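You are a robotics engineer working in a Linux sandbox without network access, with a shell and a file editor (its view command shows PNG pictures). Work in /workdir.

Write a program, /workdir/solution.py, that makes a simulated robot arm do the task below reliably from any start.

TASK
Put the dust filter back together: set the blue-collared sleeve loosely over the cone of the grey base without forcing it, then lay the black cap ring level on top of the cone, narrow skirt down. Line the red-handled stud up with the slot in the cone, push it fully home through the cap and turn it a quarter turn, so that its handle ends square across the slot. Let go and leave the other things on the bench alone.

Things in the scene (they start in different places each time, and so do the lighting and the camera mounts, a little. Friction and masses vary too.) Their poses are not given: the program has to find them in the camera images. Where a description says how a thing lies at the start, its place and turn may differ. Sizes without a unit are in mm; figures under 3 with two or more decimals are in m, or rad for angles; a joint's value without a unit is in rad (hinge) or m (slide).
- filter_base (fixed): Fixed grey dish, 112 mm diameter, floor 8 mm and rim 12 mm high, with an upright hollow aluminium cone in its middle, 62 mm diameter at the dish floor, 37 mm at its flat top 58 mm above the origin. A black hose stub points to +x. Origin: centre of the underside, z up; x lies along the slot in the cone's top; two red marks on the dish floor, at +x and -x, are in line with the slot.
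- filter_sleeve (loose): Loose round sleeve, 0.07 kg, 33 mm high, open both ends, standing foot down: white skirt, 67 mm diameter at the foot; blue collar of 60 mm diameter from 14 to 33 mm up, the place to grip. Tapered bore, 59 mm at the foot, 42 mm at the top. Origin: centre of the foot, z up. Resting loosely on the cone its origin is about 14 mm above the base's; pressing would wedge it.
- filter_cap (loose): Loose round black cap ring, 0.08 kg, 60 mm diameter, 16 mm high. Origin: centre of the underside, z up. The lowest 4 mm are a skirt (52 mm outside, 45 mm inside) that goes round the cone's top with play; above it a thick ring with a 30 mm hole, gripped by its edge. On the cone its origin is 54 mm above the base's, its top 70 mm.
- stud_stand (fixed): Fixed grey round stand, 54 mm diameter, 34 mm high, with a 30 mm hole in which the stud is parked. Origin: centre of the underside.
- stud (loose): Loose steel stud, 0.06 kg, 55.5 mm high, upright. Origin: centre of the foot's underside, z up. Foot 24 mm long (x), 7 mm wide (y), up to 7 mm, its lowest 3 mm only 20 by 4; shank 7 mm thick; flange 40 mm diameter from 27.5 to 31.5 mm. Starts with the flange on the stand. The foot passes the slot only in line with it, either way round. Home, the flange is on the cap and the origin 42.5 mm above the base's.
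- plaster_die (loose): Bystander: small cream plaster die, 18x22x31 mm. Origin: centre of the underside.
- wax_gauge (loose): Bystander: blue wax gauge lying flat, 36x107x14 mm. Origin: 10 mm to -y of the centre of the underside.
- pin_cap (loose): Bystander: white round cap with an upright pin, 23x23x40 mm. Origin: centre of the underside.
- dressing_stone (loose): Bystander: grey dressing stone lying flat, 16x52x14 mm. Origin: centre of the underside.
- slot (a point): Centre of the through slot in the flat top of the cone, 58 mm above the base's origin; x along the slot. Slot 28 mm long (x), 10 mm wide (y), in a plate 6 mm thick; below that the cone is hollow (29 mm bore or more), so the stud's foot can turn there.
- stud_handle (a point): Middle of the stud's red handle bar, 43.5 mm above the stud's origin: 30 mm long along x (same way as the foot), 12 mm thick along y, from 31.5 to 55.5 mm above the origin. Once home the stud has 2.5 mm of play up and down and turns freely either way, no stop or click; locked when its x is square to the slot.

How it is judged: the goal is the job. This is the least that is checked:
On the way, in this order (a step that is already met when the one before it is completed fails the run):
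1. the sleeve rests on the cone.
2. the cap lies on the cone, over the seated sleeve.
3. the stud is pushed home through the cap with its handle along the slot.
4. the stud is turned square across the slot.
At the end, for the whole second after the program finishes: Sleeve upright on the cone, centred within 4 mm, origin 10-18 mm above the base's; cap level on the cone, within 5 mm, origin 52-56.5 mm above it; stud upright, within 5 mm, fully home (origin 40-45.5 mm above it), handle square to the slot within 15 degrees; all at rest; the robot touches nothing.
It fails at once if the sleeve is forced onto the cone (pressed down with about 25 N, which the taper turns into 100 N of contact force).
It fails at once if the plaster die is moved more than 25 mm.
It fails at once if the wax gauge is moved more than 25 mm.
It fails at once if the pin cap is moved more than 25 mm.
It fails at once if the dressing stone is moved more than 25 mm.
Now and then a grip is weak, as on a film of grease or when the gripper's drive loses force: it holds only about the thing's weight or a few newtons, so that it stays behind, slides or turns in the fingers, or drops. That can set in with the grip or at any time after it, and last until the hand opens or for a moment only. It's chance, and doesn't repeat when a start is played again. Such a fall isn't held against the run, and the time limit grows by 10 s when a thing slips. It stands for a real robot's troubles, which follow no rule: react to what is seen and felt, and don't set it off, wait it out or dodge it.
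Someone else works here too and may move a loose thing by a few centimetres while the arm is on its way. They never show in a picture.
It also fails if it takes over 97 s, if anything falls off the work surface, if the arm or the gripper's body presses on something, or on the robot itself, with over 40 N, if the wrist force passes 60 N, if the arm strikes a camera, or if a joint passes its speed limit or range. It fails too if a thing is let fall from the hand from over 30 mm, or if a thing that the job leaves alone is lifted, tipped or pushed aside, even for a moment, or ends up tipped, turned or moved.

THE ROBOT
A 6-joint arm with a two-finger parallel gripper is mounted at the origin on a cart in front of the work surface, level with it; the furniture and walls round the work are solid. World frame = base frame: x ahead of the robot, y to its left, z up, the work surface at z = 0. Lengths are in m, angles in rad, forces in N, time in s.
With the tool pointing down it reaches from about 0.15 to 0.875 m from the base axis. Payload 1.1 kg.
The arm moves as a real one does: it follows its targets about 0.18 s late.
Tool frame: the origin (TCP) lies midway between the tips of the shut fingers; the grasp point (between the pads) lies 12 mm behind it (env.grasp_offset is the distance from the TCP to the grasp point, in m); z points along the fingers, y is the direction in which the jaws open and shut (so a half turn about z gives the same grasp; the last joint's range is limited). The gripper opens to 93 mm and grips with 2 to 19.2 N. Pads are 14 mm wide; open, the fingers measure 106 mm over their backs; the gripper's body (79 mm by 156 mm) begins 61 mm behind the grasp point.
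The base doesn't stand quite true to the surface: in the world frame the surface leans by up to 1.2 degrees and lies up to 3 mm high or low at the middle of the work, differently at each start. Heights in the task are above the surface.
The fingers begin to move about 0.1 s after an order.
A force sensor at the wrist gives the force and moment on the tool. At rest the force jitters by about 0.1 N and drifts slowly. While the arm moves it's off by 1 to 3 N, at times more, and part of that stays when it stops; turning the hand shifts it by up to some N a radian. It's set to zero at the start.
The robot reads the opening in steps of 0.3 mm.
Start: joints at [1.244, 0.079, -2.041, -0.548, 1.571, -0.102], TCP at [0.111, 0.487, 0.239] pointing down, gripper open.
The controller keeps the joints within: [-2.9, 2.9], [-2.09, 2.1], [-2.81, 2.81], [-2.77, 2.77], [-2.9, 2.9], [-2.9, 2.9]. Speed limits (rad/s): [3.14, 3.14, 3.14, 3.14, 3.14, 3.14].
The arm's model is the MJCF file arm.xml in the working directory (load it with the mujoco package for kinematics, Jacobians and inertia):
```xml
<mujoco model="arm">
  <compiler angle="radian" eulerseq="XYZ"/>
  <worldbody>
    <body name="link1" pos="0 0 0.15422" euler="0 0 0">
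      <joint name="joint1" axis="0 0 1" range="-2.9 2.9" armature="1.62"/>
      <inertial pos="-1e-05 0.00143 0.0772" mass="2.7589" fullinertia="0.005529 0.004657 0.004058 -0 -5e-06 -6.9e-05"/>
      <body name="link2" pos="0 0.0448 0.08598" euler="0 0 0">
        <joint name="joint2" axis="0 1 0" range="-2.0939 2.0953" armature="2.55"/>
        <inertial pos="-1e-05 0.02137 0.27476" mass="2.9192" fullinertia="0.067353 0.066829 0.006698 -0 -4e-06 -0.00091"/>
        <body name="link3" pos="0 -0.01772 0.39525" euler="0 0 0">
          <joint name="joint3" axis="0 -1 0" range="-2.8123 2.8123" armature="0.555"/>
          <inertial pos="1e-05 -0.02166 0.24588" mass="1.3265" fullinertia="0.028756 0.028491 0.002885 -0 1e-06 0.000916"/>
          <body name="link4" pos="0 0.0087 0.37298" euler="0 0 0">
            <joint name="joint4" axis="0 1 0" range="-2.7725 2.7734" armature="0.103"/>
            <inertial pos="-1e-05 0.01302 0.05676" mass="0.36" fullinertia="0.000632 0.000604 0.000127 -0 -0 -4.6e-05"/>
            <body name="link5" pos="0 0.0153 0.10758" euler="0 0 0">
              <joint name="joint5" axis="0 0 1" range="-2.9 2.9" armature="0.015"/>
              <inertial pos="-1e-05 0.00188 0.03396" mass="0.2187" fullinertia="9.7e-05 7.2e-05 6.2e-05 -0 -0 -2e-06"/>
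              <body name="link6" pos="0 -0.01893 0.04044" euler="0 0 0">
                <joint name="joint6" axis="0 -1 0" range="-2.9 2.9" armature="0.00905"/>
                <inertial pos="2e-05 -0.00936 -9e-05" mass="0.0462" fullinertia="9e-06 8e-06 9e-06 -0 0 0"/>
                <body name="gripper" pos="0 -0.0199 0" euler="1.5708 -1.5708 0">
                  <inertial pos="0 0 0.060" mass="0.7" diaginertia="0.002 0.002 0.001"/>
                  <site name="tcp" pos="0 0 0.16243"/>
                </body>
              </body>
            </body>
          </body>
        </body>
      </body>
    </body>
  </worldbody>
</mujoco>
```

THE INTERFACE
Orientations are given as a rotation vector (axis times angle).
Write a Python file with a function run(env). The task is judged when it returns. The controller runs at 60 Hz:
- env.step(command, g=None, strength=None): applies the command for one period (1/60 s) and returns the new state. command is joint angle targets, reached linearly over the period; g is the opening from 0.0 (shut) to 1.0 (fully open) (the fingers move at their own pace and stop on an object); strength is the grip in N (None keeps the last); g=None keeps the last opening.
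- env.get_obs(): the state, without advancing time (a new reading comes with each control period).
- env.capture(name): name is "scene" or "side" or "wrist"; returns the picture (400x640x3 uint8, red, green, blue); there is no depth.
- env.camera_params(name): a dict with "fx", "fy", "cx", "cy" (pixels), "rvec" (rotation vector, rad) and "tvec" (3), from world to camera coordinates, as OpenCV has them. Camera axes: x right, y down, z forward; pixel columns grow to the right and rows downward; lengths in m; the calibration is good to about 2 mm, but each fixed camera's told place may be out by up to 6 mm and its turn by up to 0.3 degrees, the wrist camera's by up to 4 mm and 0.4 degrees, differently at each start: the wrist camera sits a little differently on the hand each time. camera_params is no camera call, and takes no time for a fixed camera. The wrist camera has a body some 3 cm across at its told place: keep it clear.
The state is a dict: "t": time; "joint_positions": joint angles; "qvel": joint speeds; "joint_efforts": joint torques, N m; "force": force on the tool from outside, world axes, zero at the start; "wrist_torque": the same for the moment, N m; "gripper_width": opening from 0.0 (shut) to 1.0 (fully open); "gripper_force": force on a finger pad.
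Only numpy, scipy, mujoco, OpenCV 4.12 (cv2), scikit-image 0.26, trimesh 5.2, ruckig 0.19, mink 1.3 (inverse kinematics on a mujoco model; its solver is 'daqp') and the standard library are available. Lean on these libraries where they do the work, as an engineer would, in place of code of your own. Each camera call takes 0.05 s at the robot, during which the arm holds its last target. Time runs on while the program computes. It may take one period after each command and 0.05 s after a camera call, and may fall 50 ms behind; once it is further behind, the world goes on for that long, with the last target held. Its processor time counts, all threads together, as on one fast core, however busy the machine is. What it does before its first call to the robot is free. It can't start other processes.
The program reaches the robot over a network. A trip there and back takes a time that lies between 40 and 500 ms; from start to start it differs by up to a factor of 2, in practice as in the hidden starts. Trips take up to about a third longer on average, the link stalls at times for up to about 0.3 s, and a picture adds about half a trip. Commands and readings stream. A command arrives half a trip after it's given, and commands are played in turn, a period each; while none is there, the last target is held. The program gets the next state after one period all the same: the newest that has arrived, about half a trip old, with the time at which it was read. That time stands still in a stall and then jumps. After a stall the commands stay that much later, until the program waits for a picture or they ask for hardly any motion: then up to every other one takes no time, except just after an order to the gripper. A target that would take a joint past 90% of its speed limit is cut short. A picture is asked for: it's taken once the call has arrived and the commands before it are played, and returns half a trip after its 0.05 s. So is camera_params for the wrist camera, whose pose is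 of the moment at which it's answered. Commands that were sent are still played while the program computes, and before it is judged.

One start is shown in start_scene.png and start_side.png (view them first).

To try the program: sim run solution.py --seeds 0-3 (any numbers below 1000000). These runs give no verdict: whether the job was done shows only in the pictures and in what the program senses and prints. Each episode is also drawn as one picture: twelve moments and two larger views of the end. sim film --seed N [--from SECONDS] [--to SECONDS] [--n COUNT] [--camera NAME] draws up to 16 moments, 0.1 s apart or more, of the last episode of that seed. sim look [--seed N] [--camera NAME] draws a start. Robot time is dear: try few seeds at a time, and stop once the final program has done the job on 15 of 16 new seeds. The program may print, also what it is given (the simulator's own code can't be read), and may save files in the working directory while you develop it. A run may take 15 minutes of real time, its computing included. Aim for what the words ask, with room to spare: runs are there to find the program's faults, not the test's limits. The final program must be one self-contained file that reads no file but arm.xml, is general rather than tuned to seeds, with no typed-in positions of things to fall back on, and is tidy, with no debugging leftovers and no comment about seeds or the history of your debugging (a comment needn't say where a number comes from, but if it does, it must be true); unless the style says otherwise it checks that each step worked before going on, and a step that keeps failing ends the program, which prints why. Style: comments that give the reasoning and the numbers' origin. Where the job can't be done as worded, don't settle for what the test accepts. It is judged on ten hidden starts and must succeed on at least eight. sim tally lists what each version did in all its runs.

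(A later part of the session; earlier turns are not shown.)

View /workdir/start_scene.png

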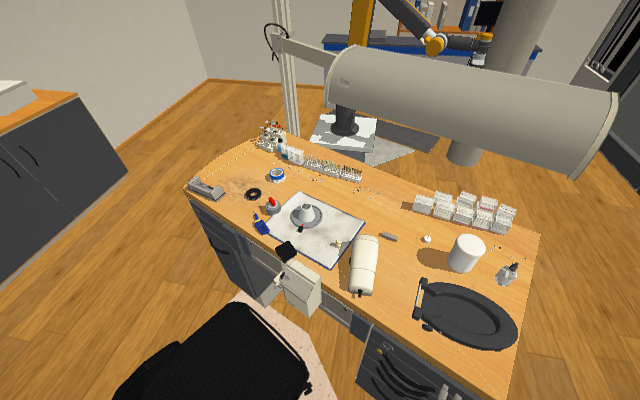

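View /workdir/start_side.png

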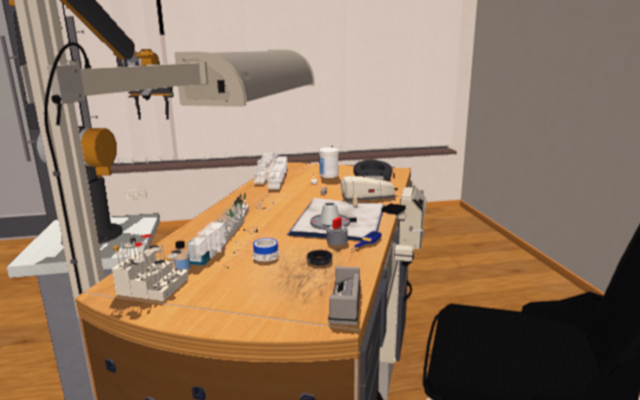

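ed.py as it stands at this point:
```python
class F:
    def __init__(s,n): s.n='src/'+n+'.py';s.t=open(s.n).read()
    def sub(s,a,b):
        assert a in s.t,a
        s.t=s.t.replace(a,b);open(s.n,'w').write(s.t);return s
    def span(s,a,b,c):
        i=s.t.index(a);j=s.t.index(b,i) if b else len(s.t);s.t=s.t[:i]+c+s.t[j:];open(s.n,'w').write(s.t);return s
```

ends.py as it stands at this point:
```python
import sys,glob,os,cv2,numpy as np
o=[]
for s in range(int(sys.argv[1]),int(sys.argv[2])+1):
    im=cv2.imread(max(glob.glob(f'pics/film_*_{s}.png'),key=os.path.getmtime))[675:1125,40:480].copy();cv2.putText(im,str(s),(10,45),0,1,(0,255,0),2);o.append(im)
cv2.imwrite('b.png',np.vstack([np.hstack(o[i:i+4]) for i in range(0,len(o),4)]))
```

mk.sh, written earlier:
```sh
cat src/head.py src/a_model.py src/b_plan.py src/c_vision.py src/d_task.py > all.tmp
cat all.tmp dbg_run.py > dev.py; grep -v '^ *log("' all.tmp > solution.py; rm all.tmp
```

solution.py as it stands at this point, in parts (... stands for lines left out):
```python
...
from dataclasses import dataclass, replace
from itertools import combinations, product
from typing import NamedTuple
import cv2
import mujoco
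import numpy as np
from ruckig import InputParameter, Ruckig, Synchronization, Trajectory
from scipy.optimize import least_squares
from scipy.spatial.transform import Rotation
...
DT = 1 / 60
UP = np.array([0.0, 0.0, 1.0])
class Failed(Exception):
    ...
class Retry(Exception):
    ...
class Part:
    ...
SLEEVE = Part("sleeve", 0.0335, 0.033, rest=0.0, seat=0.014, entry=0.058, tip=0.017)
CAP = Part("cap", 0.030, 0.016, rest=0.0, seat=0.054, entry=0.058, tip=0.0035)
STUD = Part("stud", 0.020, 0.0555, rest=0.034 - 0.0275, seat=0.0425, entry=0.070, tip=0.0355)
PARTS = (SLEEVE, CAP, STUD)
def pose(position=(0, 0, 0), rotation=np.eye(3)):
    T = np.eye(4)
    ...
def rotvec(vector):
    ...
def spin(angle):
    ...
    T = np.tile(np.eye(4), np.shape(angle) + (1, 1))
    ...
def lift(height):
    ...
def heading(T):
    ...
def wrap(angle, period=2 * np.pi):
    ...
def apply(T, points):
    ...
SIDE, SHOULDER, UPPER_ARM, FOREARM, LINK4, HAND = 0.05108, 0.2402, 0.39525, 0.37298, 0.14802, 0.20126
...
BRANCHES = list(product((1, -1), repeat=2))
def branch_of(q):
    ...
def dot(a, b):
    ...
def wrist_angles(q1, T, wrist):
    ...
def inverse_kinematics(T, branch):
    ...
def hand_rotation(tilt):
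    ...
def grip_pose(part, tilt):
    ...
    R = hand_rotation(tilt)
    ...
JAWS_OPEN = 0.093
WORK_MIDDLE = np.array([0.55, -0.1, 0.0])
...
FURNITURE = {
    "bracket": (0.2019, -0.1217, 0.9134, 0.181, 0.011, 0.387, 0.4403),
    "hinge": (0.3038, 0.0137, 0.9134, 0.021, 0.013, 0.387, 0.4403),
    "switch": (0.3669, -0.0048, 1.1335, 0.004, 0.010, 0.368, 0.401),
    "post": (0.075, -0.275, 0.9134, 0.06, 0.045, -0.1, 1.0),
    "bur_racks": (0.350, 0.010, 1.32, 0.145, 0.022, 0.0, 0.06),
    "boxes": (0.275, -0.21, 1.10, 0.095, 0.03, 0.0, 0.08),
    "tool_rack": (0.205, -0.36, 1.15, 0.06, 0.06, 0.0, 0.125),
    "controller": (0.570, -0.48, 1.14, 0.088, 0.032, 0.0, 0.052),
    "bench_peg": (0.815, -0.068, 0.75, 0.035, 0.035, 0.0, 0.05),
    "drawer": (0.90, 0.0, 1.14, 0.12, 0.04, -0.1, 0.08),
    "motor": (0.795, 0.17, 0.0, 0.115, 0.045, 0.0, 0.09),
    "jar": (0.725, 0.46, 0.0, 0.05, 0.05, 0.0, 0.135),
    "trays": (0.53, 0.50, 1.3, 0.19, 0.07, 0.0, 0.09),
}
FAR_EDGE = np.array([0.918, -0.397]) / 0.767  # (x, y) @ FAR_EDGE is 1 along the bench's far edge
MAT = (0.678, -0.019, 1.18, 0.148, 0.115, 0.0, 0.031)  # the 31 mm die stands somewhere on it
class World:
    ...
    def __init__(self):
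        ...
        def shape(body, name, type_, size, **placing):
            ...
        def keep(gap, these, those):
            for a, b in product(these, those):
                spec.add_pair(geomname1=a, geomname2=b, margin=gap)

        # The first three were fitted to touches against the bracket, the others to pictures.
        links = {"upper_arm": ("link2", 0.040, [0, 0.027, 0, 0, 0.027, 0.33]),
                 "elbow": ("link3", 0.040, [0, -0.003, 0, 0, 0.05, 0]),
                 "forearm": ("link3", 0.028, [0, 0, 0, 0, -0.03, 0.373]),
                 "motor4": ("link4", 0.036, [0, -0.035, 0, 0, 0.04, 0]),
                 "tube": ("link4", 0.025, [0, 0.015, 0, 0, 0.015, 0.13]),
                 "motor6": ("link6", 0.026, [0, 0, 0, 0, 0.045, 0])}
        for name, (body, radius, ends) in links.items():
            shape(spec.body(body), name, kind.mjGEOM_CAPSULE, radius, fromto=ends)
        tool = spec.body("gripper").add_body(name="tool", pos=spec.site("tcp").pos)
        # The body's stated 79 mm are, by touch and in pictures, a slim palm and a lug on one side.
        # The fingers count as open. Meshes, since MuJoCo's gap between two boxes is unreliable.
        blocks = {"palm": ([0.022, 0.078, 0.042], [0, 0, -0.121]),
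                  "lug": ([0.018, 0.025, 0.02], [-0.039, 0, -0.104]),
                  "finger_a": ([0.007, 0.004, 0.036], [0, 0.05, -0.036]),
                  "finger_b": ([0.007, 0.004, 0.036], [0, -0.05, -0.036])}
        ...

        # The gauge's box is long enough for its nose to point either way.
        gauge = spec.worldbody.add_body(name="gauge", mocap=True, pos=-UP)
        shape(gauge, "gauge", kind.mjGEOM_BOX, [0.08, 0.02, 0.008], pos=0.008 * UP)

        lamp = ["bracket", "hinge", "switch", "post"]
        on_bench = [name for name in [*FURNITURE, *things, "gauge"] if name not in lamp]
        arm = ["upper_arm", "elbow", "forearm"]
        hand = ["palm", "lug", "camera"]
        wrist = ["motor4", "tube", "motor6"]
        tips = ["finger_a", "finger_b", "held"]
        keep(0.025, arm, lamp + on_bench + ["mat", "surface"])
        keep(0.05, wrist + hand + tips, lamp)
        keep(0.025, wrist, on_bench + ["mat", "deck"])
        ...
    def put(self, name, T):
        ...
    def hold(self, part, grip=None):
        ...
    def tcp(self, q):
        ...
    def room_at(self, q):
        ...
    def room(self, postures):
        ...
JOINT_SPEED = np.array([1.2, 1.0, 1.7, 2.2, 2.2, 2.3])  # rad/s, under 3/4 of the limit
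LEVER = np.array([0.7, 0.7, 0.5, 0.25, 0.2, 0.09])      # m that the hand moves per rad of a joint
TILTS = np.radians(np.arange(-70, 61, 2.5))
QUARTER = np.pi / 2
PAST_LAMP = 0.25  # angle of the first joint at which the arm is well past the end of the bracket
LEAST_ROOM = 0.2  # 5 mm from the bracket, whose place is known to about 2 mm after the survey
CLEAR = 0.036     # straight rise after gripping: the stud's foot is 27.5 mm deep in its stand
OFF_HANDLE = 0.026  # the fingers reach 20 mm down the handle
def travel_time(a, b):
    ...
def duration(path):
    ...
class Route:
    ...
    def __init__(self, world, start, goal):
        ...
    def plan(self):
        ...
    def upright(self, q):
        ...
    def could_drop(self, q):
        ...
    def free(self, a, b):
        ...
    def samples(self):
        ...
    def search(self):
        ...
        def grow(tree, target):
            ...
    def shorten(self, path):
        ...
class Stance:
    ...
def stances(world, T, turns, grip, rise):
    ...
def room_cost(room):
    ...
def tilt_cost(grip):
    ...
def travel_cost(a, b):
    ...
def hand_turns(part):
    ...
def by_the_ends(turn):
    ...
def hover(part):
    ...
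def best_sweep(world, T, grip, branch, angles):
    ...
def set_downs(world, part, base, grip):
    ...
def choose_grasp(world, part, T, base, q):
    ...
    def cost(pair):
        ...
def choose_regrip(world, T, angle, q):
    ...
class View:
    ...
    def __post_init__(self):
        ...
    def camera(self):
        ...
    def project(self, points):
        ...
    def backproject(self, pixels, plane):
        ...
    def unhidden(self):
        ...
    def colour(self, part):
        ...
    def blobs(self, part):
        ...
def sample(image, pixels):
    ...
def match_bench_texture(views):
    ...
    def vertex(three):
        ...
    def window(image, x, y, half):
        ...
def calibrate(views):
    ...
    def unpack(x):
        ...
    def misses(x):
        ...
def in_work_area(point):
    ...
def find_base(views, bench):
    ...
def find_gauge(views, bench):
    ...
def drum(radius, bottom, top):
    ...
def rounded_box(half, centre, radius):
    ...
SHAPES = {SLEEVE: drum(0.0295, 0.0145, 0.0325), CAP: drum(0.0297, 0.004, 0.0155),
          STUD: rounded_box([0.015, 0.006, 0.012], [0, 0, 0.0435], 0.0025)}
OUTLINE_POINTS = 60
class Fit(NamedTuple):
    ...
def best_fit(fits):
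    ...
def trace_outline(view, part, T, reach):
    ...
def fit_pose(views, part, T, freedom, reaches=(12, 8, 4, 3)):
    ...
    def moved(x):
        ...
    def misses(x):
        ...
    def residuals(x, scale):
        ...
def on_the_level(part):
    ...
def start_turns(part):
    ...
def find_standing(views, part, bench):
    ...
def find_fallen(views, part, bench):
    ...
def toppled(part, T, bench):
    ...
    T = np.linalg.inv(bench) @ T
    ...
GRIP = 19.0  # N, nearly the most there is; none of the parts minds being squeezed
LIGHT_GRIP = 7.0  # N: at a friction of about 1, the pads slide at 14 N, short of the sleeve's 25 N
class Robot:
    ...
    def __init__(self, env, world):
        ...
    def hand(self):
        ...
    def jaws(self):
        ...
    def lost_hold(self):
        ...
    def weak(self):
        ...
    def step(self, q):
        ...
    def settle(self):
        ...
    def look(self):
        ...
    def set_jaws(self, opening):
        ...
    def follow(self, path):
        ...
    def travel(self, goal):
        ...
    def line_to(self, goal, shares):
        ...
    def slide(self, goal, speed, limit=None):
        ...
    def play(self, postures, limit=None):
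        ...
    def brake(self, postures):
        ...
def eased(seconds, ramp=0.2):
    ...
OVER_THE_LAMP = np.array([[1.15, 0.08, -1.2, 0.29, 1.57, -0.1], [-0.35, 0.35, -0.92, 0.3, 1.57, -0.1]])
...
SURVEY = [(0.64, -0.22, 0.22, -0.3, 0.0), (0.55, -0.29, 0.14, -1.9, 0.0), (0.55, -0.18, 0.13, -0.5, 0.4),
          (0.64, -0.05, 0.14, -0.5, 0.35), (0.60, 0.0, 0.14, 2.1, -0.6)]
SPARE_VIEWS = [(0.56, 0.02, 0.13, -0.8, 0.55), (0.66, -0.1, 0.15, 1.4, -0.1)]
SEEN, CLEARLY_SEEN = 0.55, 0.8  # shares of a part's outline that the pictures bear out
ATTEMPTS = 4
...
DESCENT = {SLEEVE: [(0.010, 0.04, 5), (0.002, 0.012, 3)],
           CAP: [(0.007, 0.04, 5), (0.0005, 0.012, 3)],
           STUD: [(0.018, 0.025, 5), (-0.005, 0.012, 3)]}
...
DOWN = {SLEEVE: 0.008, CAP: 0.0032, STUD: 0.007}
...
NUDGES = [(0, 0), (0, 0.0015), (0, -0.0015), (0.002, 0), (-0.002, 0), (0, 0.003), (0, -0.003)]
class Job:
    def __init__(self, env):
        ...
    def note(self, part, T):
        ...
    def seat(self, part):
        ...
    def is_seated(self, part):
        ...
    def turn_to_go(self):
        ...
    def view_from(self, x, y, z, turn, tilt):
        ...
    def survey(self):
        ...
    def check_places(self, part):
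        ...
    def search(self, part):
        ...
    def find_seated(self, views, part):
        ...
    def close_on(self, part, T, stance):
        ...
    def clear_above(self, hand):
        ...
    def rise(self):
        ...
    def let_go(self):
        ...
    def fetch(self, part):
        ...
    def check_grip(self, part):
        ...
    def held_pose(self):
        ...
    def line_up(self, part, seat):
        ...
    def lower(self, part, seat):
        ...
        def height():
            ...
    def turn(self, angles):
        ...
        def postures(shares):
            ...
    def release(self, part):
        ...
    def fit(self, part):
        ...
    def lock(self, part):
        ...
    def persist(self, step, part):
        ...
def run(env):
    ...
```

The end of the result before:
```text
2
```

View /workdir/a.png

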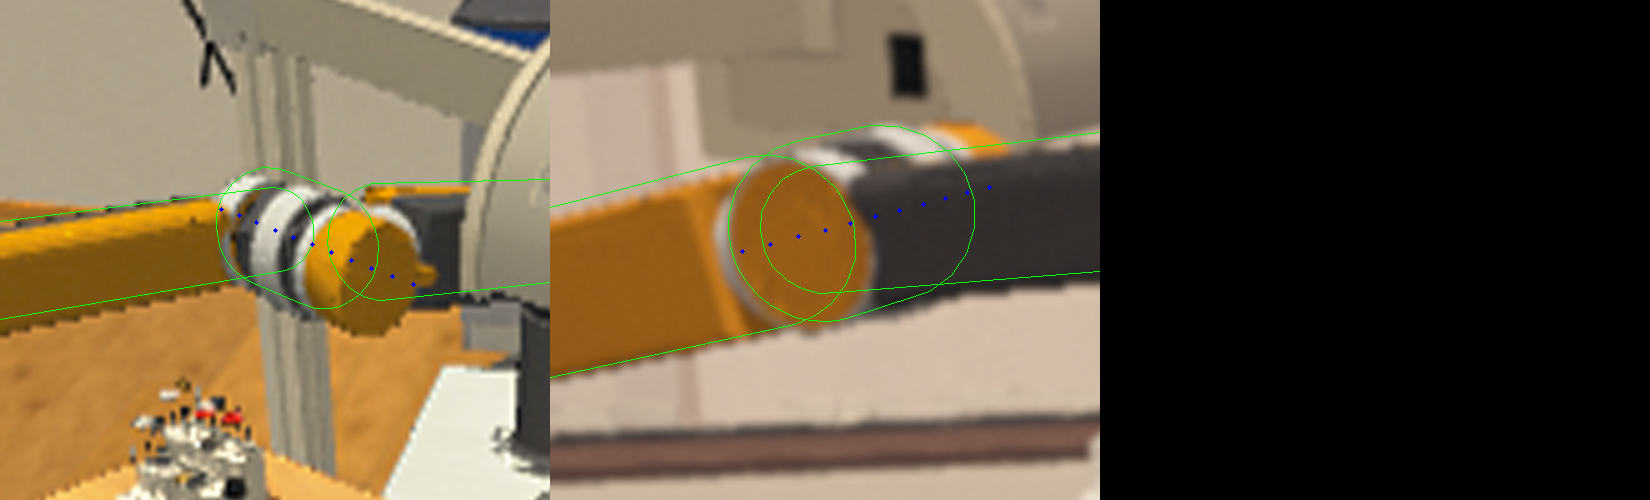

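```bash
cd /workdir && cat > carve.py <<'EOF'
from solution import *
import pickle,glob,os
np.set_printoptions(precision=1,suppress=True,linewidth=170)
W=World();P=[]
for n in('bracket','hinge','switch'):
    x,y,t,l,w,b,tp=FURNITURE[n]
    g=np.array(np.meshgrid(np.linspace(-l,l,int(l/.002)+2),np.linspace(-w,w,4),np.linspace(b,tp,12))).reshape(3,-1).T
    P.append(apply(pose([x,y,0])@spin(t),g))
P=np.vstack(P)
def local(q,B):
    W.tcp(q);b=W.data.body('link2');return (apply(B,P)-W.data.body('link3').xpos)@b.xmat.reshape(3,3)*1000
def cyl(L,r,a,b):
    u=np.hypot(L[:,0],L[:,2])-r;v=np.maximum(a-L[:,1],L[:,1]-b);return (np.hypot(np.maximum(u,0),np.maximum(v,0))+np.minimum(np.maximum(u,v),0)).min()
def cap(L,r,a,b): return (np.sqrt(L[:,0]**2+L[:,2]**2+(L[:,1]-np.clip(L[:,1],a,b))**2)-r).min()
row=lambda L:np.array([cap(L,40,-3,50),cyl(L,40,-35,20),cyl(L,40,20,110),cap(L,40,20,70),cap(L,40,20,110)])
im=np.full((800,1800,3),255,'u1')
for k in range(2):
  for g in range(-100,201,20):
    cv2.line(im,(k*900+300+g*3,0),(k*900+300+g*3,800),(225,)*3 if g else (150,)*3);cv2.line(im,(0,400+g*3),(1800,400+g*3),(225,)*3 if g else (150,)*3)
for f in sorted(glob.glob('d/r*.pkl'),key=os.path.getmtime):
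    D=pickle.load(open(f,'rb'));B=D['places']['bench']
    L=np.vstack([local(e[1]['joint_positions'],B) for e in D['log'][::3]]);L=L[(abs(L[:,0])<120)&(L[:,1]>-99)&(L[:,1]<199)]
    print(f,len(D['log'])//60,B[:2,2]*1000,row(L))
    r=np.hypot(L[:,0],L[:,2]);m=r<120;im[(400-3*r[m]).astype(int),(300+3*L[m,1]).astype(int)]=(200,0,0)
    m=L[:,2]<-40;im[(400-3*L[m,0]).astype(int),(1200+3*L[m,1]).astype(int)]=(200,0,0)
cv2.circle(im,(1200+3*45,400),120,(0,160,0));cv2.rectangle(im,(300-105,280),(630,400),(0,0,255))
cv2.imwrite('a.png',im)
f=sorted(glob.glob('d/r*.pkl'),key=os.path.getmtime)[0];B=pickle.load(open(f,'rb'))['places']['bench']
for q in [[-0.5148,0.7372,-1.7489],[-0.15,0.8783,-1.1],[-.8,.6879,-1.1],[.0913,1.05,-.6],[-.55,1.1621,-.1],[-0.1046,0.7715,-1.6178],[.146,.45,-1.9]]:
    W.put('bench',B);q=np.r_[q,0,1.57,0];print(row(local(q,B)),W.room_at(q)*25,[(W.model.geom(c.geom1).name,round(c.dist*1000,1)) for c in W.data.contact if c.dist<.006])
EOF
python carve.py
```

View /workdir/a.png

```text
d/r1823598.pkl 51 [16.8 -1. ] [40.2 37.3 40.2 40.2 40.2]
d/r174783.pkl 58 [  1.5 -12.7] [38.4 38.8 38.4 38.4 38.4]
d/r1948821.pkl 59 [-19.1  -7.5] [14.1  4.8 10.7 12.  10.7]
d/r1147357.pkl 61 [13.1  1.5] [ 8.4  5.2  2.2  9.8 -0.2]
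d/r274817.pkl 71 [ -3.2 -15.6] [13.   2.4 18.8 18.8 18.8]
d/r1496023.pkl 57 [14.4 -5.7] [14.4  6.2 -2.2  7.1 -4.2]
d/r790933.pkl 60 [ 7.5 -0.5] [14.8 10.3  9.8 14.3  9. ]
d/r244805.pkl 58 [  1.4 -19. ] [16.5  6.8 19.6 20.3 19.6]
d/r1481402.pkl 59 [14.   4.8] [13.7  7.8  8.1 12.3  8.1]
d/r1745439.pkl 71 [14.4 -9.7] [15.2  5.5 34.  30.8 30.8]
d/r873797.pkl 57 [ -8.1 -18.3] [15.9  5.7 32.4 28.3 28.3]
d/r796802.pkl 48 [-8.5  5.3] [ 8.7 -0.4 18.7 18.4 18.4]
d/r768743.pkl 51 [-6.7  5.1] [14.9  6.3  2.7 10.2  2.7]
d/r1385959.pkl 55 [12.7 -7.5] [31.3 31.5 31.3 31.3 31.3]
d/r1334270.pkl 53 [-12.5   7.3] [15.4  4.5 37.  28.6 28.6]
d/r253232.pkl 49 [ -3.  -16.6] [14.5  4.8 -1.9  7.3 -1.9]
d/r198862.pkl 45 [4.9 6.4] [29.4 29.2 29.6 29.6 29.6]
d/r326439.pkl 54 [ -4.1 -17.9] [17.2 12.6 23.  23.  23. ]
d/r1678439.pkl 61 [-16.1  -5.5] [15.5  8.4  7.2 11.5  7.1]
[46.5 46.5 46.5 46.5 46.5] -154.7570798645678 [('upper_arm', 0.2), ('surface', -6.7), ('surface', -12.4), ('surface', -1.4), ('surface', -11.7), ('surface', -0.7)]
[6.9 6.9 6.9 6.9 6.9] -1.4993883665375338 [('upper_arm', 2.6), ('upper_arm', 2.6), ('upper_arm', -1.5), ('upper_arm', -1.5)]
[58.2 57.8 58.5 58.4 58.4] -0.6121155760226495 [('upper_arm', -0.6)]
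[-10.5 -12.9  37.9   6.7   6.7] -10.564982036592607 [('elbow', -1.1), ('elbow', 4.8), ('elbow', -10.6), ('elbow', -0.2), ('forearm', 3.6)]
[61.7 65.1 49.6 56.1 19.7] -3.0239854696045216 [('upper_arm', -3.0), ('upper_arm', 3.6)]
[37.9 37.4 39.4 39.1 39.1] -20.890504569208478 [('forearm', -0.9), ('forearm', -0.8), ('forearm', -14.8), ('camera', -11.8), ('surface', -1.7), ('surface', -1.7)]
[156.6 146.4 170.7 166.5 166.5] -8.566884006161034 [('forearm', 1.5), ('forearm', -8.6)]
```

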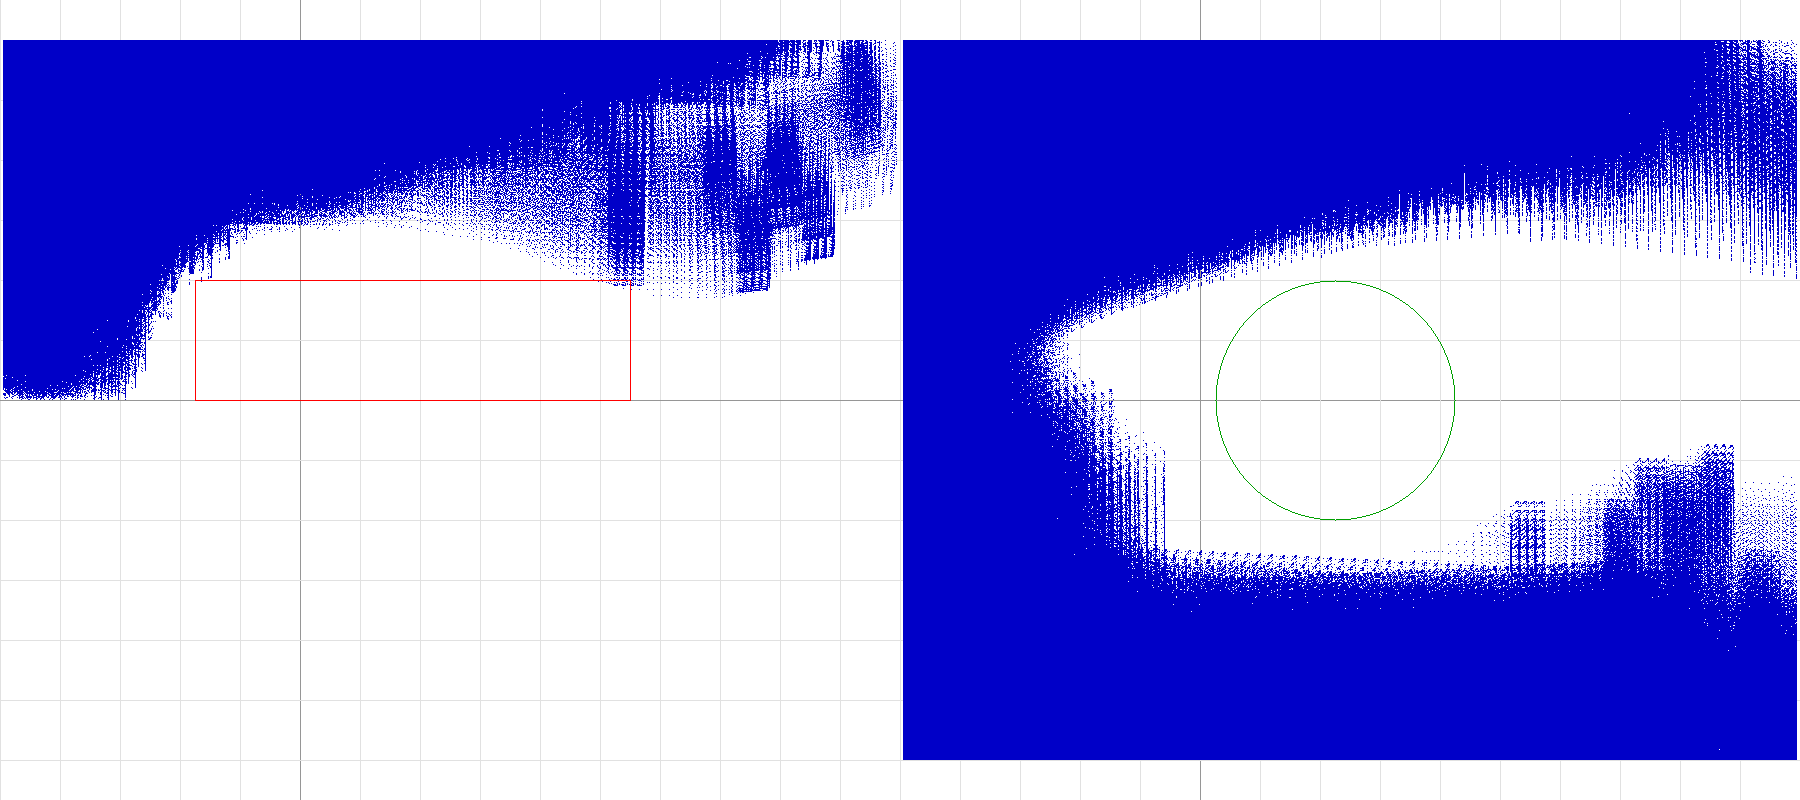

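```bash
cd /workdir && cat > e3.py <<'EOF'
from ed import F
F('a_model').sub("""        tool = spec.body("gripper")""","""        # The elbow's motor is a square-ended drum that stands far out to the left; from pictures.
        shape(spec.body("link3"), "motor3", kind.mjGEOM_CYLINDER, 0.040,
              fromto=[0, -0.028, 0, 0, 0.11, 0])
        tool = spec.body("gripper")""").sub('arm = ["upper_arm", "elbow", "forearm"]','arm = ["upper_arm", "elbow", "motor3", "forearm"]')
EOF
python e3.py; sh mk.sh; python feas2.py > f.txt; grep -E "FAIL|NOG|\*" f.txt
sed -e "s/'link3'/'link5'/; s/in(2,3)/in(3,4,5,6)/; s/S=5/S=3/" armview.py > armview2.py; python armview2.py
```

View /workdir/a.png

```text
9  | -45 ++++ c0.5,0.4 (0.27) 1/0.5/0.00 3/3.1/0.25 | -37 -+-+ c0.0,0.2 (0.17) 3/3.4/0.18 4/4.1/1.04* |  52 +-+- c0.3,2.3 (0.07) 2/1.9/0.05 2/1.0/0.01
24  | -14 -+-+ c0.2,0.5 (0.27) 4/3.5/0.21 4/2.6/0.74* | -39 ++++ c0.1,0.0 (0.30) 2/2.9/0.11 2/1.3/0.03 |  42 ++++ c0.0,0.3 (0.13) 2/2.1/0.03 2/1.0/0.01
26  |  32 ++++ c0.7,1.2 (0.25) 1/1.5/0.00 2/1.3/0.03 | -47 -+-+ c0.7,0.0 (0.23) 4/4.3/0.31 4/4.2/1.24* |  50 +-+- c0.0,2.4 (0.06) 2/1.7/0.04 2/1.1/0.02
33  |  17 -+-+ c0.0,0.0 (0.22) 3/3.9/0.22 3/2.3/0.59* |  29 ++++ c0.1,0.0 (0.19) 2/2.3/0.11 2/1.3/0.02 | -32 ++++ c0.0,0.0 (0.17) 2/1.9/0.01 2/1.7/0.01
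42  | -52 -+-+ c0.7,0.4 (0.23) 3/4.5/0.23 5/4.5/1.01* | -37 ++++ c1.6,0.5 (0.29) 3/2.6/0.24 2/1.3/0.06 |  27 ++++ c0.8,0.2 (0.09) 2/1.5/0.01 2/1.1/0.01
10
```

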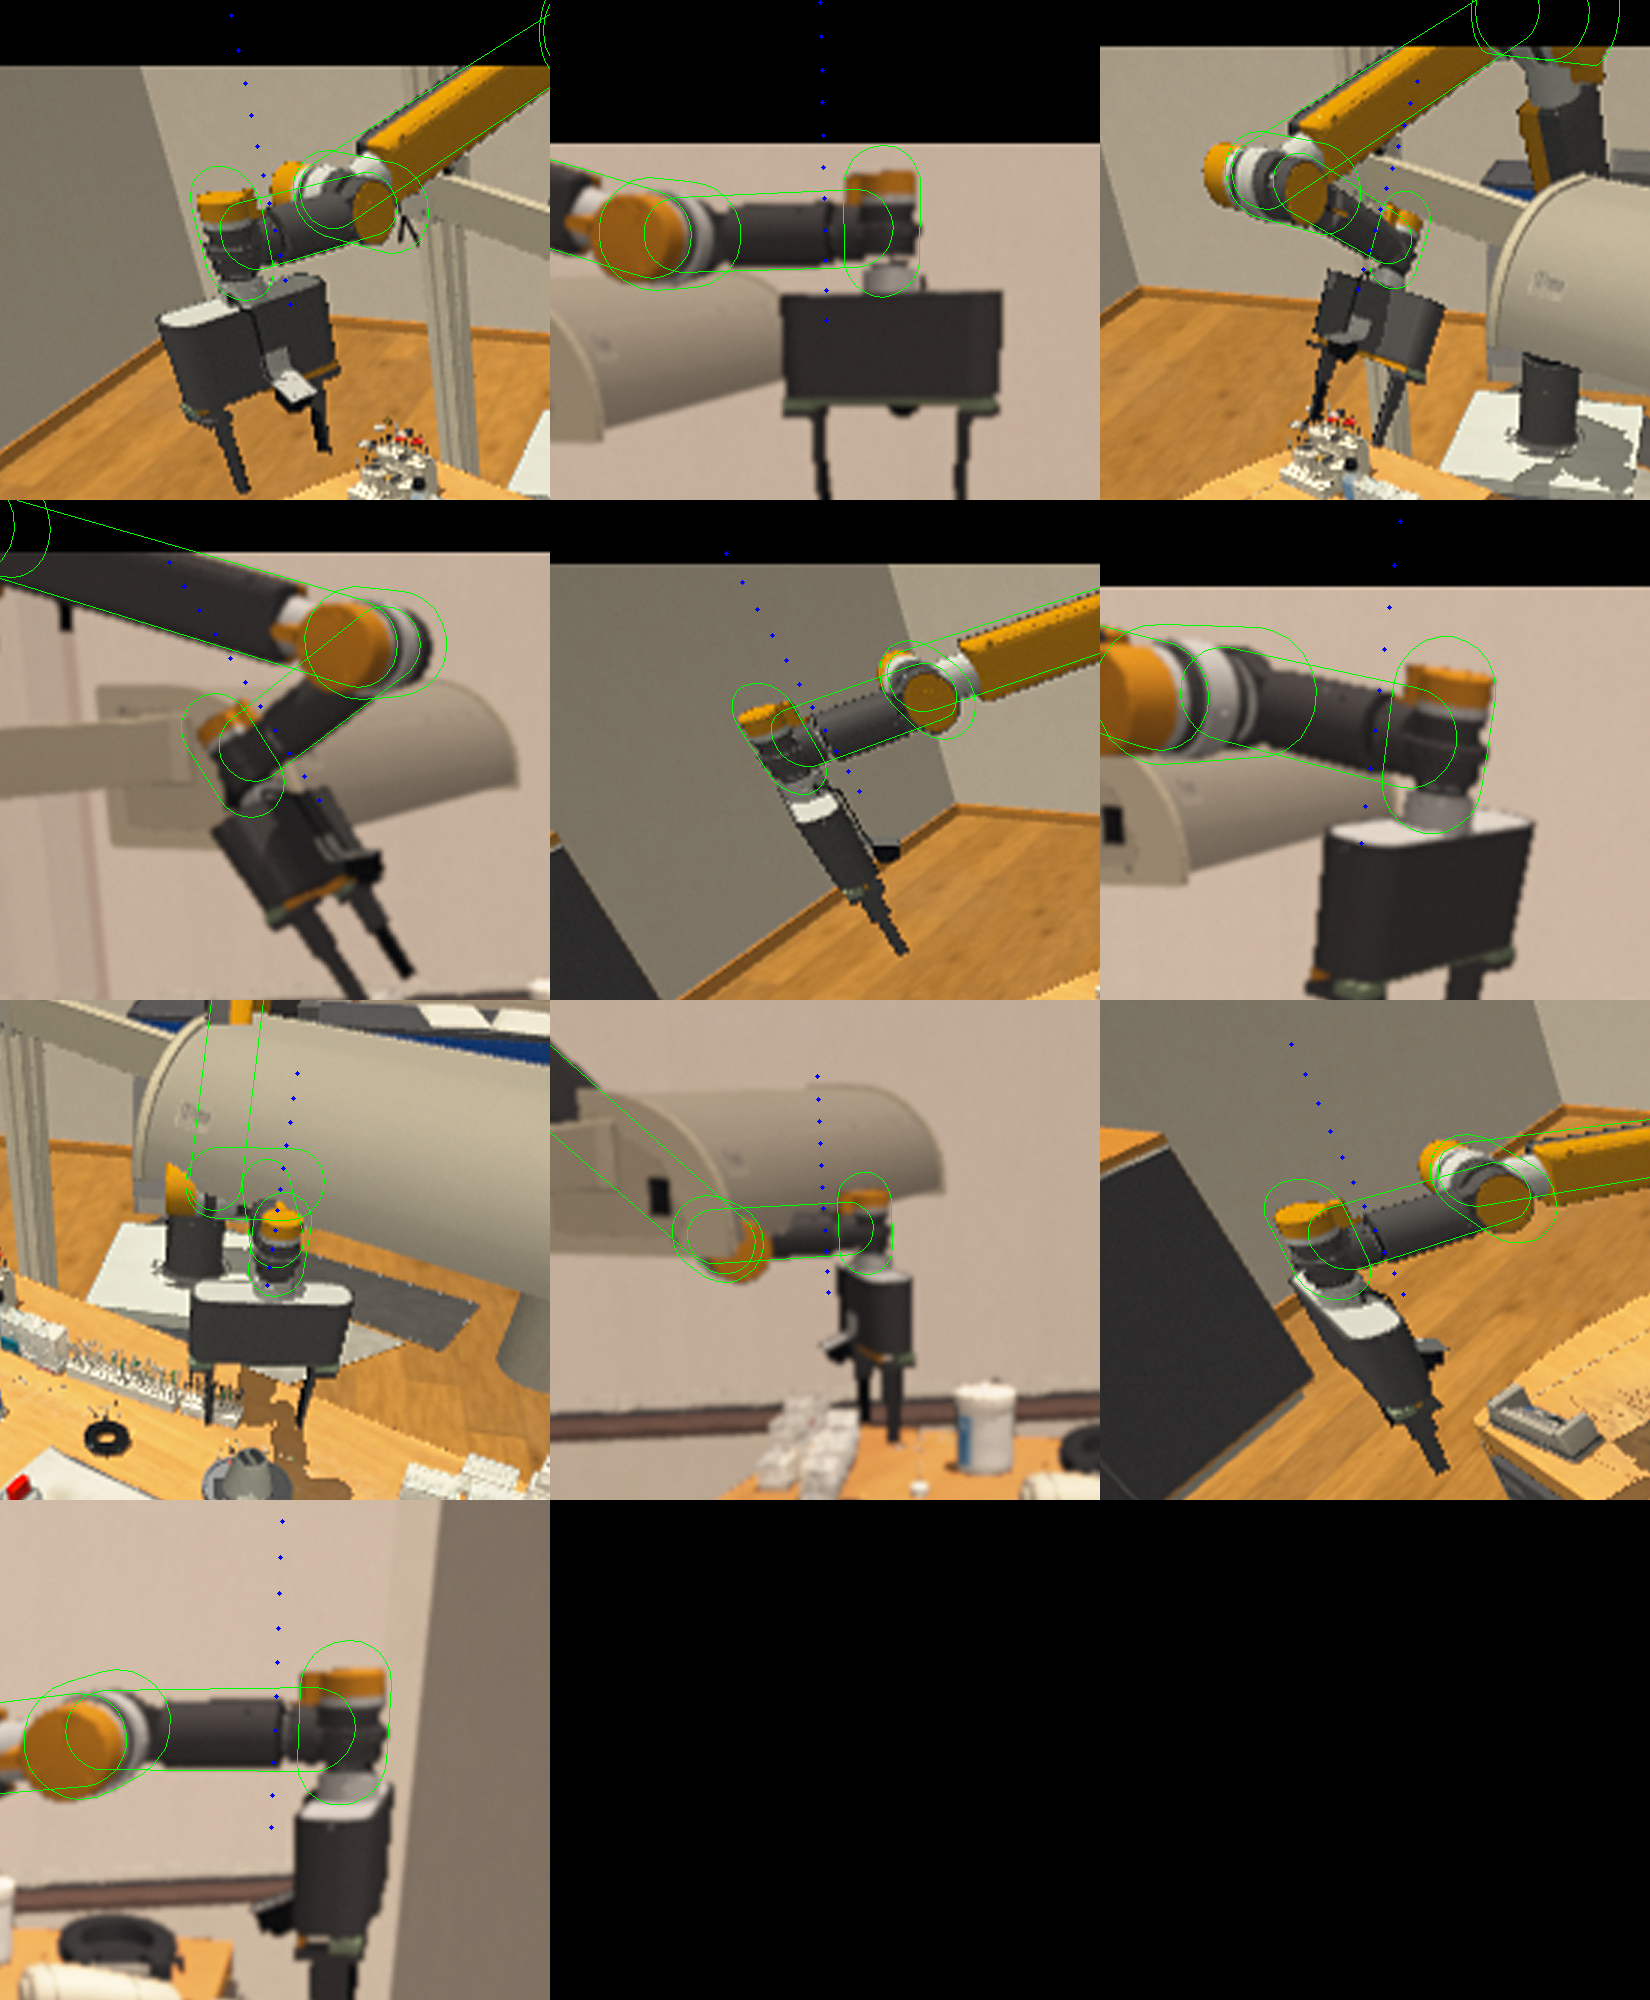

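```bash
cd /workdir && python - <<'EOF'
from ed import F
F('a_model').sub('[0, -0.035, 0, 0, 0.04, 0]','[0, -0.065, 0, 0, 0.035, 0]')
EOF
sh mk.sh; python feas2.py > f.txt; head -6 f.txt; grep -E "FAIL|NOG|\*" f.txt; python armview2.py; python -c "
import cv2;cv2.imwrite('a.png',cv2.resize(cv2.imread('a.png')[:1500],None,fx=.7,fy=.7))"; sim run dev.py --seeds 106
```

View /workdir/a.png

```text
[-0.41  0.51 -1.52 -0.46  1.57 -0.11] 1.0
[-0.57  0.5  -1.78 -0.72  1.57  1.33] 1.0
[-0.42  0.55 -1.6  -0.18  1.6   0.08] 1.0
[-0.19  0.64 -1.43 -0.17  1.68  0.29] 1.0
[-0.25  0.57 -1.62 -0.33  1.98 -2.21] 1.0
[-0.23  0.58 -1.57 -0.14  1.99 -2.42] 1.0
9  | -45 ++++ c0.5,0.4 (0.28) 1/0.5/0.00 3/3.1/0.31 | -37 -+-+ c0.0,0.2 (0.21) 3/3.4/0.21 4/4.1/1.13* |  52 +-+- c0.3,2.3 (0.08) 2/1.9/0.06 2/1.0/0.01
24  | -14 -+-+ c0.2,0.5 (0.26) 4/3.5/0.23 4/2.6/0.76* | -39 ++++ c0.1,0.0 (0.28) 2/2.9/0.10 2/1.3/0.02 |  42 ++++ c0.0,0.3 (0.13) 2/2.1/0.03 2/1.0/0.01
26  |  32 ++++ c0.7,1.2 (0.31) 1/1.5/0.00 2/1.3/0.03 | -47 -+-+ c0.7,0.0 (0.24) 4/4.3/0.36 4/4.2/1.38* |  50 +-+- c0.0,2.4 (0.06) 2/1.7/0.04 2/1.1/0.02
33  |  17 -+-+ c0.0,0.0 (0.24) 3/3.9/0.23 3/2.3/0.59* |  29 ++++ c0.1,0.0 (0.21) 2/2.3/0.10 2/1.3/0.02 | -32 ++++ c0.0,0.0 (0.16) 2/1.9/0.01 2/1.7/0.01
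42  | -52 -+-+ c0.7,0.4 (0.23) 3/4.5/0.23 5/4.5/1.02* | -37 ++++ c1.6,0.5 (0.29) 3/2.6/0.29 2/1.3/0.06 |  27 ++++ c0.8,0.2 (0.09) 2/1.5/0.02 2/1.1/0.01
10
seed 106: ran (57.54 s, 2.66 s of it while the program computed)
  peaks (forces smoothed over 0.04 s; joint_speed as a share of its limit): {'wrist_N': 6.69, 'joint_speed': 0.74}
  printed:
    11.4 found sleeve <[ 441.7 -144.7   -3.6] r[ 0.8 -0.7  0. ]> 0.859
    11.4 found cap <[ 624.4 -257.9   -3. ] r[ 0.8 -0.7  0. ]> 0.8743
    11.4 found stud <[ 547.1 -105.2    4.7] r[ 0.8 -0.6 -8.4]> 1
    11.4 bench [-0.012 -0.013  1.   ] [ 0.55  -0.1   -0.002] <[654.9 -39.4   0.3] r[ 0.8 -0.7 -2.6]> <[  82.3   21.7 -141. ] r[-14.5 -14.1  88.9]>
    11.4 grasp {turn 90 tilt -53 [-0.7   0.55 -1.99 -0.26  2.24 -2.53] c0.3} {turn 260 tilt -53 [ 0.08  0.79 -1.53 -0.39  0.72  2.04] c1.2}
    14.7 sight cap <[ 0.  0. -0.] r[-0.  0.  0.]> 0
    14.7 sight sleeve <[ 0.4 -0.6 -0. ] r[-0.  0.  0.]> 1
    17.1 jaws 0.06012 19
    22.1 in hand sleeve <[-0.1  0.  -0. ] r[ 0. -0. -0.]> 1
    24.6 lowered 0.002179 [-0.246 -0.792 -0.055]
    26.2 placed sleeve <[-0.3 -0.3  0. ] r[-0. -0. -0.]> 1
    26.2 grasp {turn 210 tilt 48 [-0.67  1.29 -0.6   2.43 -2.34 -1.03] c1.0} {turn 160 tilt 48 [-0.07  0.83 -1.24  1.83 -1.35  0.23] c1.0}
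    30.9 sight cap <[-0.8 -1.5 -0. ] r[-0.  0.  0.]> 0.8833
    33.1 jaws 0.06012 19
    37.2 in hand cap <[ 0.   0.  -0.1] r[-0. -0. -0.]> 0.1304
    37.2 in hand2 cap <[-1.7 -1.1 -2. ] r[ 0.   8.4 -0. ]> 0.2391
    39.0 lowered 0.0007446 [-0.436 -0.671 -0.533]
    40.5 placed cap <[-0.1  0.3  0. ] r[-0. -0. -0.]> 0.6
    40.5 grasp {turn 0 tilt 20 [-0.27  0.56 -1.77 -0.42  1.54 -0.12] c0.0} {turn 0 tilt 20 [-0.14  0.7  -1.39 -0.18  1.55 -0.09] c0.0}
    43.1 sight stud <[ 0.  -0.2 -0. ] r[-0.   0.  -1.7]> 1
    45.2 jaws 0.01172 18.8
    47.3 in hand stud <[ 0.  -0.1 -0.1] r[-0. -0. -0.]> 1
    50.9 in hand stud <[ 0.  -0.1 -0. ] r[ 0.  0. -0.]> 1
    50.9 lowered -0.0001407 [-0.237 -0.176  5.742]
    53.7 turned -1.571
    55.9 placed stud <[ 0.8  0.2 -0. ] r[-0.   0.  88.6]> 1
    Done: the sleeve and the cap are on, and the stud is locked 1 degrees off square.
    closest (0.0115, ('forearm', 'hinge'), 24.5833)
    d/r1126707.pkl
seed 106 drawn, picture: /workdir/pics/film_46_106.png
1 run
```

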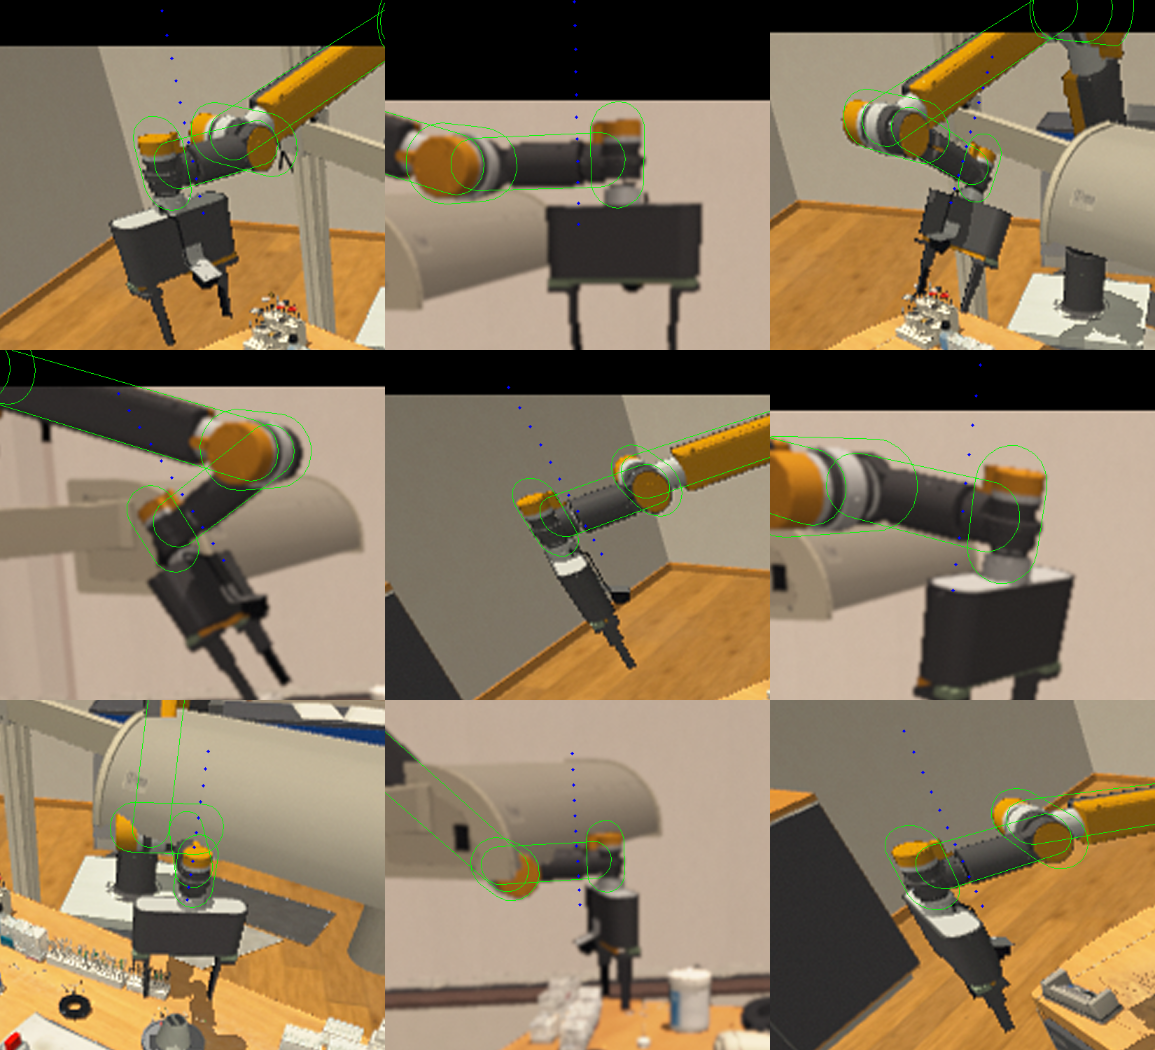

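```bash
cd /workdir && cat show.py; python show.py 1126707
```

View /workdir/a.png

```text
import sys,pickle
for f in('src/a_model.py','src/b_plan.py','src/c_vision.py','dbg.py'):exec(open(f).read())
rows=[]
for k in sys.argv[1:]:
    D=pickle.load(open(f'd/r{k}.pkl','rb'));o=[]
    for n,p,T,i in D['over']:
        p={x.name:x for x in PARTS}[p];sz=130 if p is STUD else 200;a=np.vstack(overlay(View(*D['views'][i]),p,T,sz,200.01/sz));cv2.putText(a,'%s %d'%(n,i),(2,12),0,.45,(255,255,0));o.append(a)
    while len(o)%9:o.append(np.zeros((400,200,3),'u1'))
    rows+=[np.hstack(o[i:i+9]) for i in range(0,len(o),9)]
cv2.imwrite('a.png',np.vstack(rows)[...,::-1])
```

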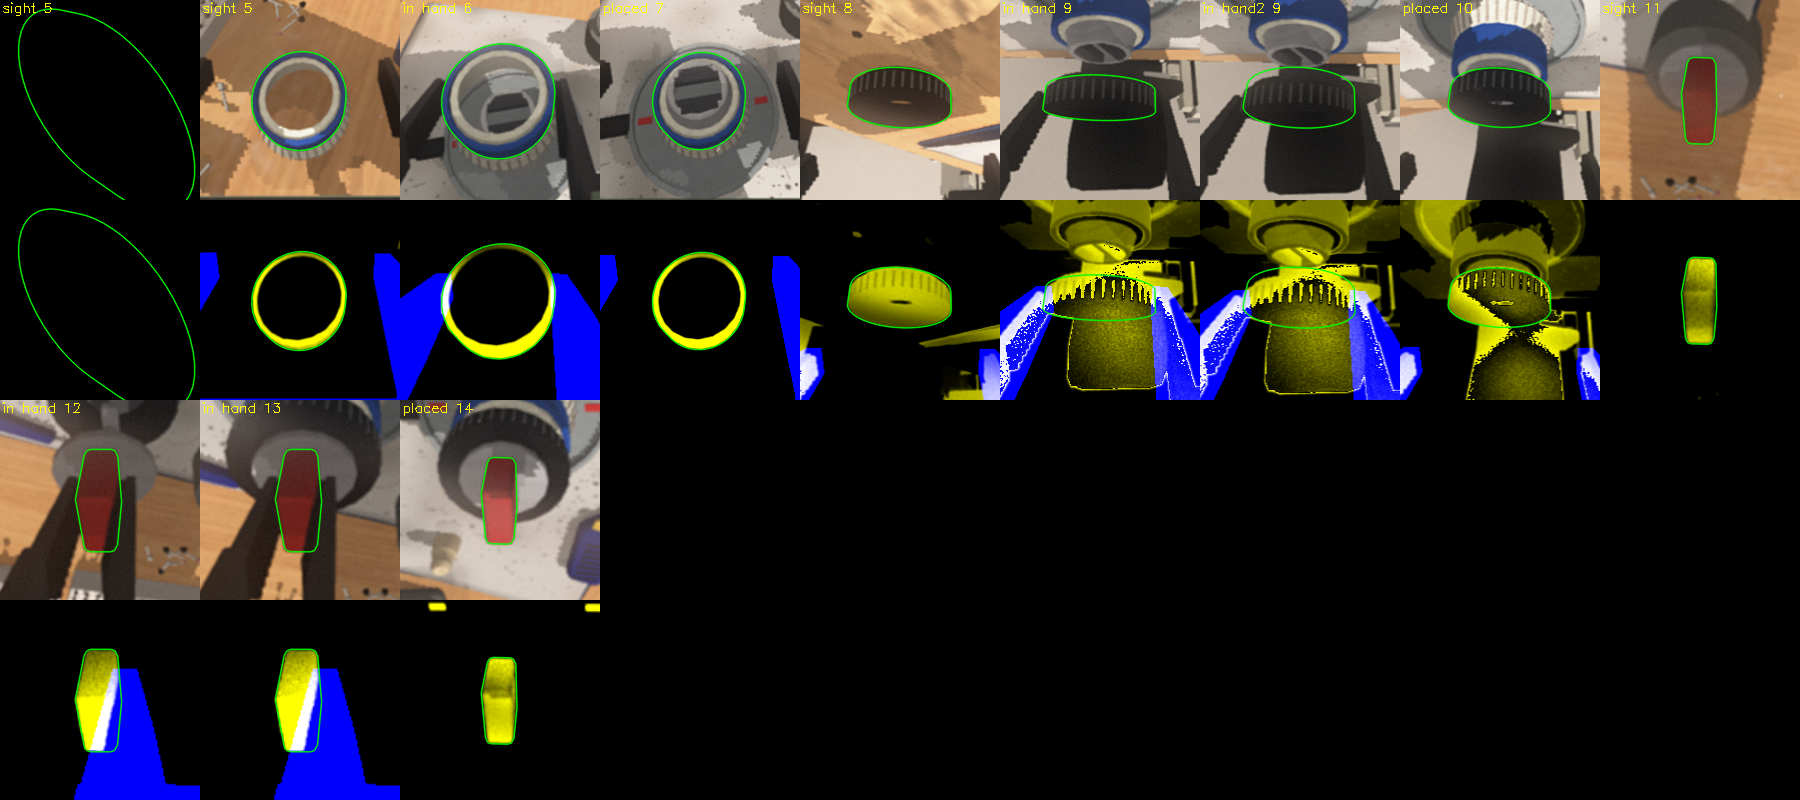

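```bash
cd /workdir && md5sum solution.py && sim run solution.py --seeds 200-203 && python ends.py 200 203
```

View /workdir/b.png

```text
002886ae5a1acd9ef38bd1e2621b26e4  solution.py
seed 200: ran (17.48 s, 0.2 s of it while the program computed)
  peaks (forces smoothed over 0.04 s; joint_speed as a share of its limit): {'wrist_N': 1.67, 'joint_speed': 0.74}
  printed:
    Stopped: the base's red marks were not found.
seed 201: ran (62.87 s, 2.05 s of it while the program computed)
  peaks (forces smoothed over 0.04 s; joint_speed as a share of its limit): {'wrist_N': 6.17, 'joint_speed': 0.74}
  printed:
    Done: the sleeve and the cap are on, and the stud is locked 1 degrees off square.
seed 202: ran (49.83 s, 1.28 s of it while the program computed)
  peaks (forces smoothed over 0.04 s; joint_speed as a share of its limit): {'wrist_N': 7.3, 'joint_speed': 0.74}
  printed:
    Done: the sleeve and the cap are on, and the stud is locked 1 degrees off square.
seed 203: ran (60.52 s, 2.0 s of it while the program computed)
  peaks (forces smoothed over 0.04 s; joint_speed as a share of its limit): {'wrist_N': 6.31, 'joint_speed': 0.74}; upsets: ['filter_sleeve was moved 23 mm at 5.2 s']
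  printed:
    Done: the sleeve and the cap are on, and the stud is locked 0 degrees off square.
seed 200 drawn, picture: /workdir/pics/film_50_200.png
seed 201 drawn, picture: /workdir/pics/film_50_201.png
seed 202 drawn, picture: /workdir/pics/film_50_202.png
seed 203 drawn, picture: /workdir/pics/film_50_203.png
4 run
```

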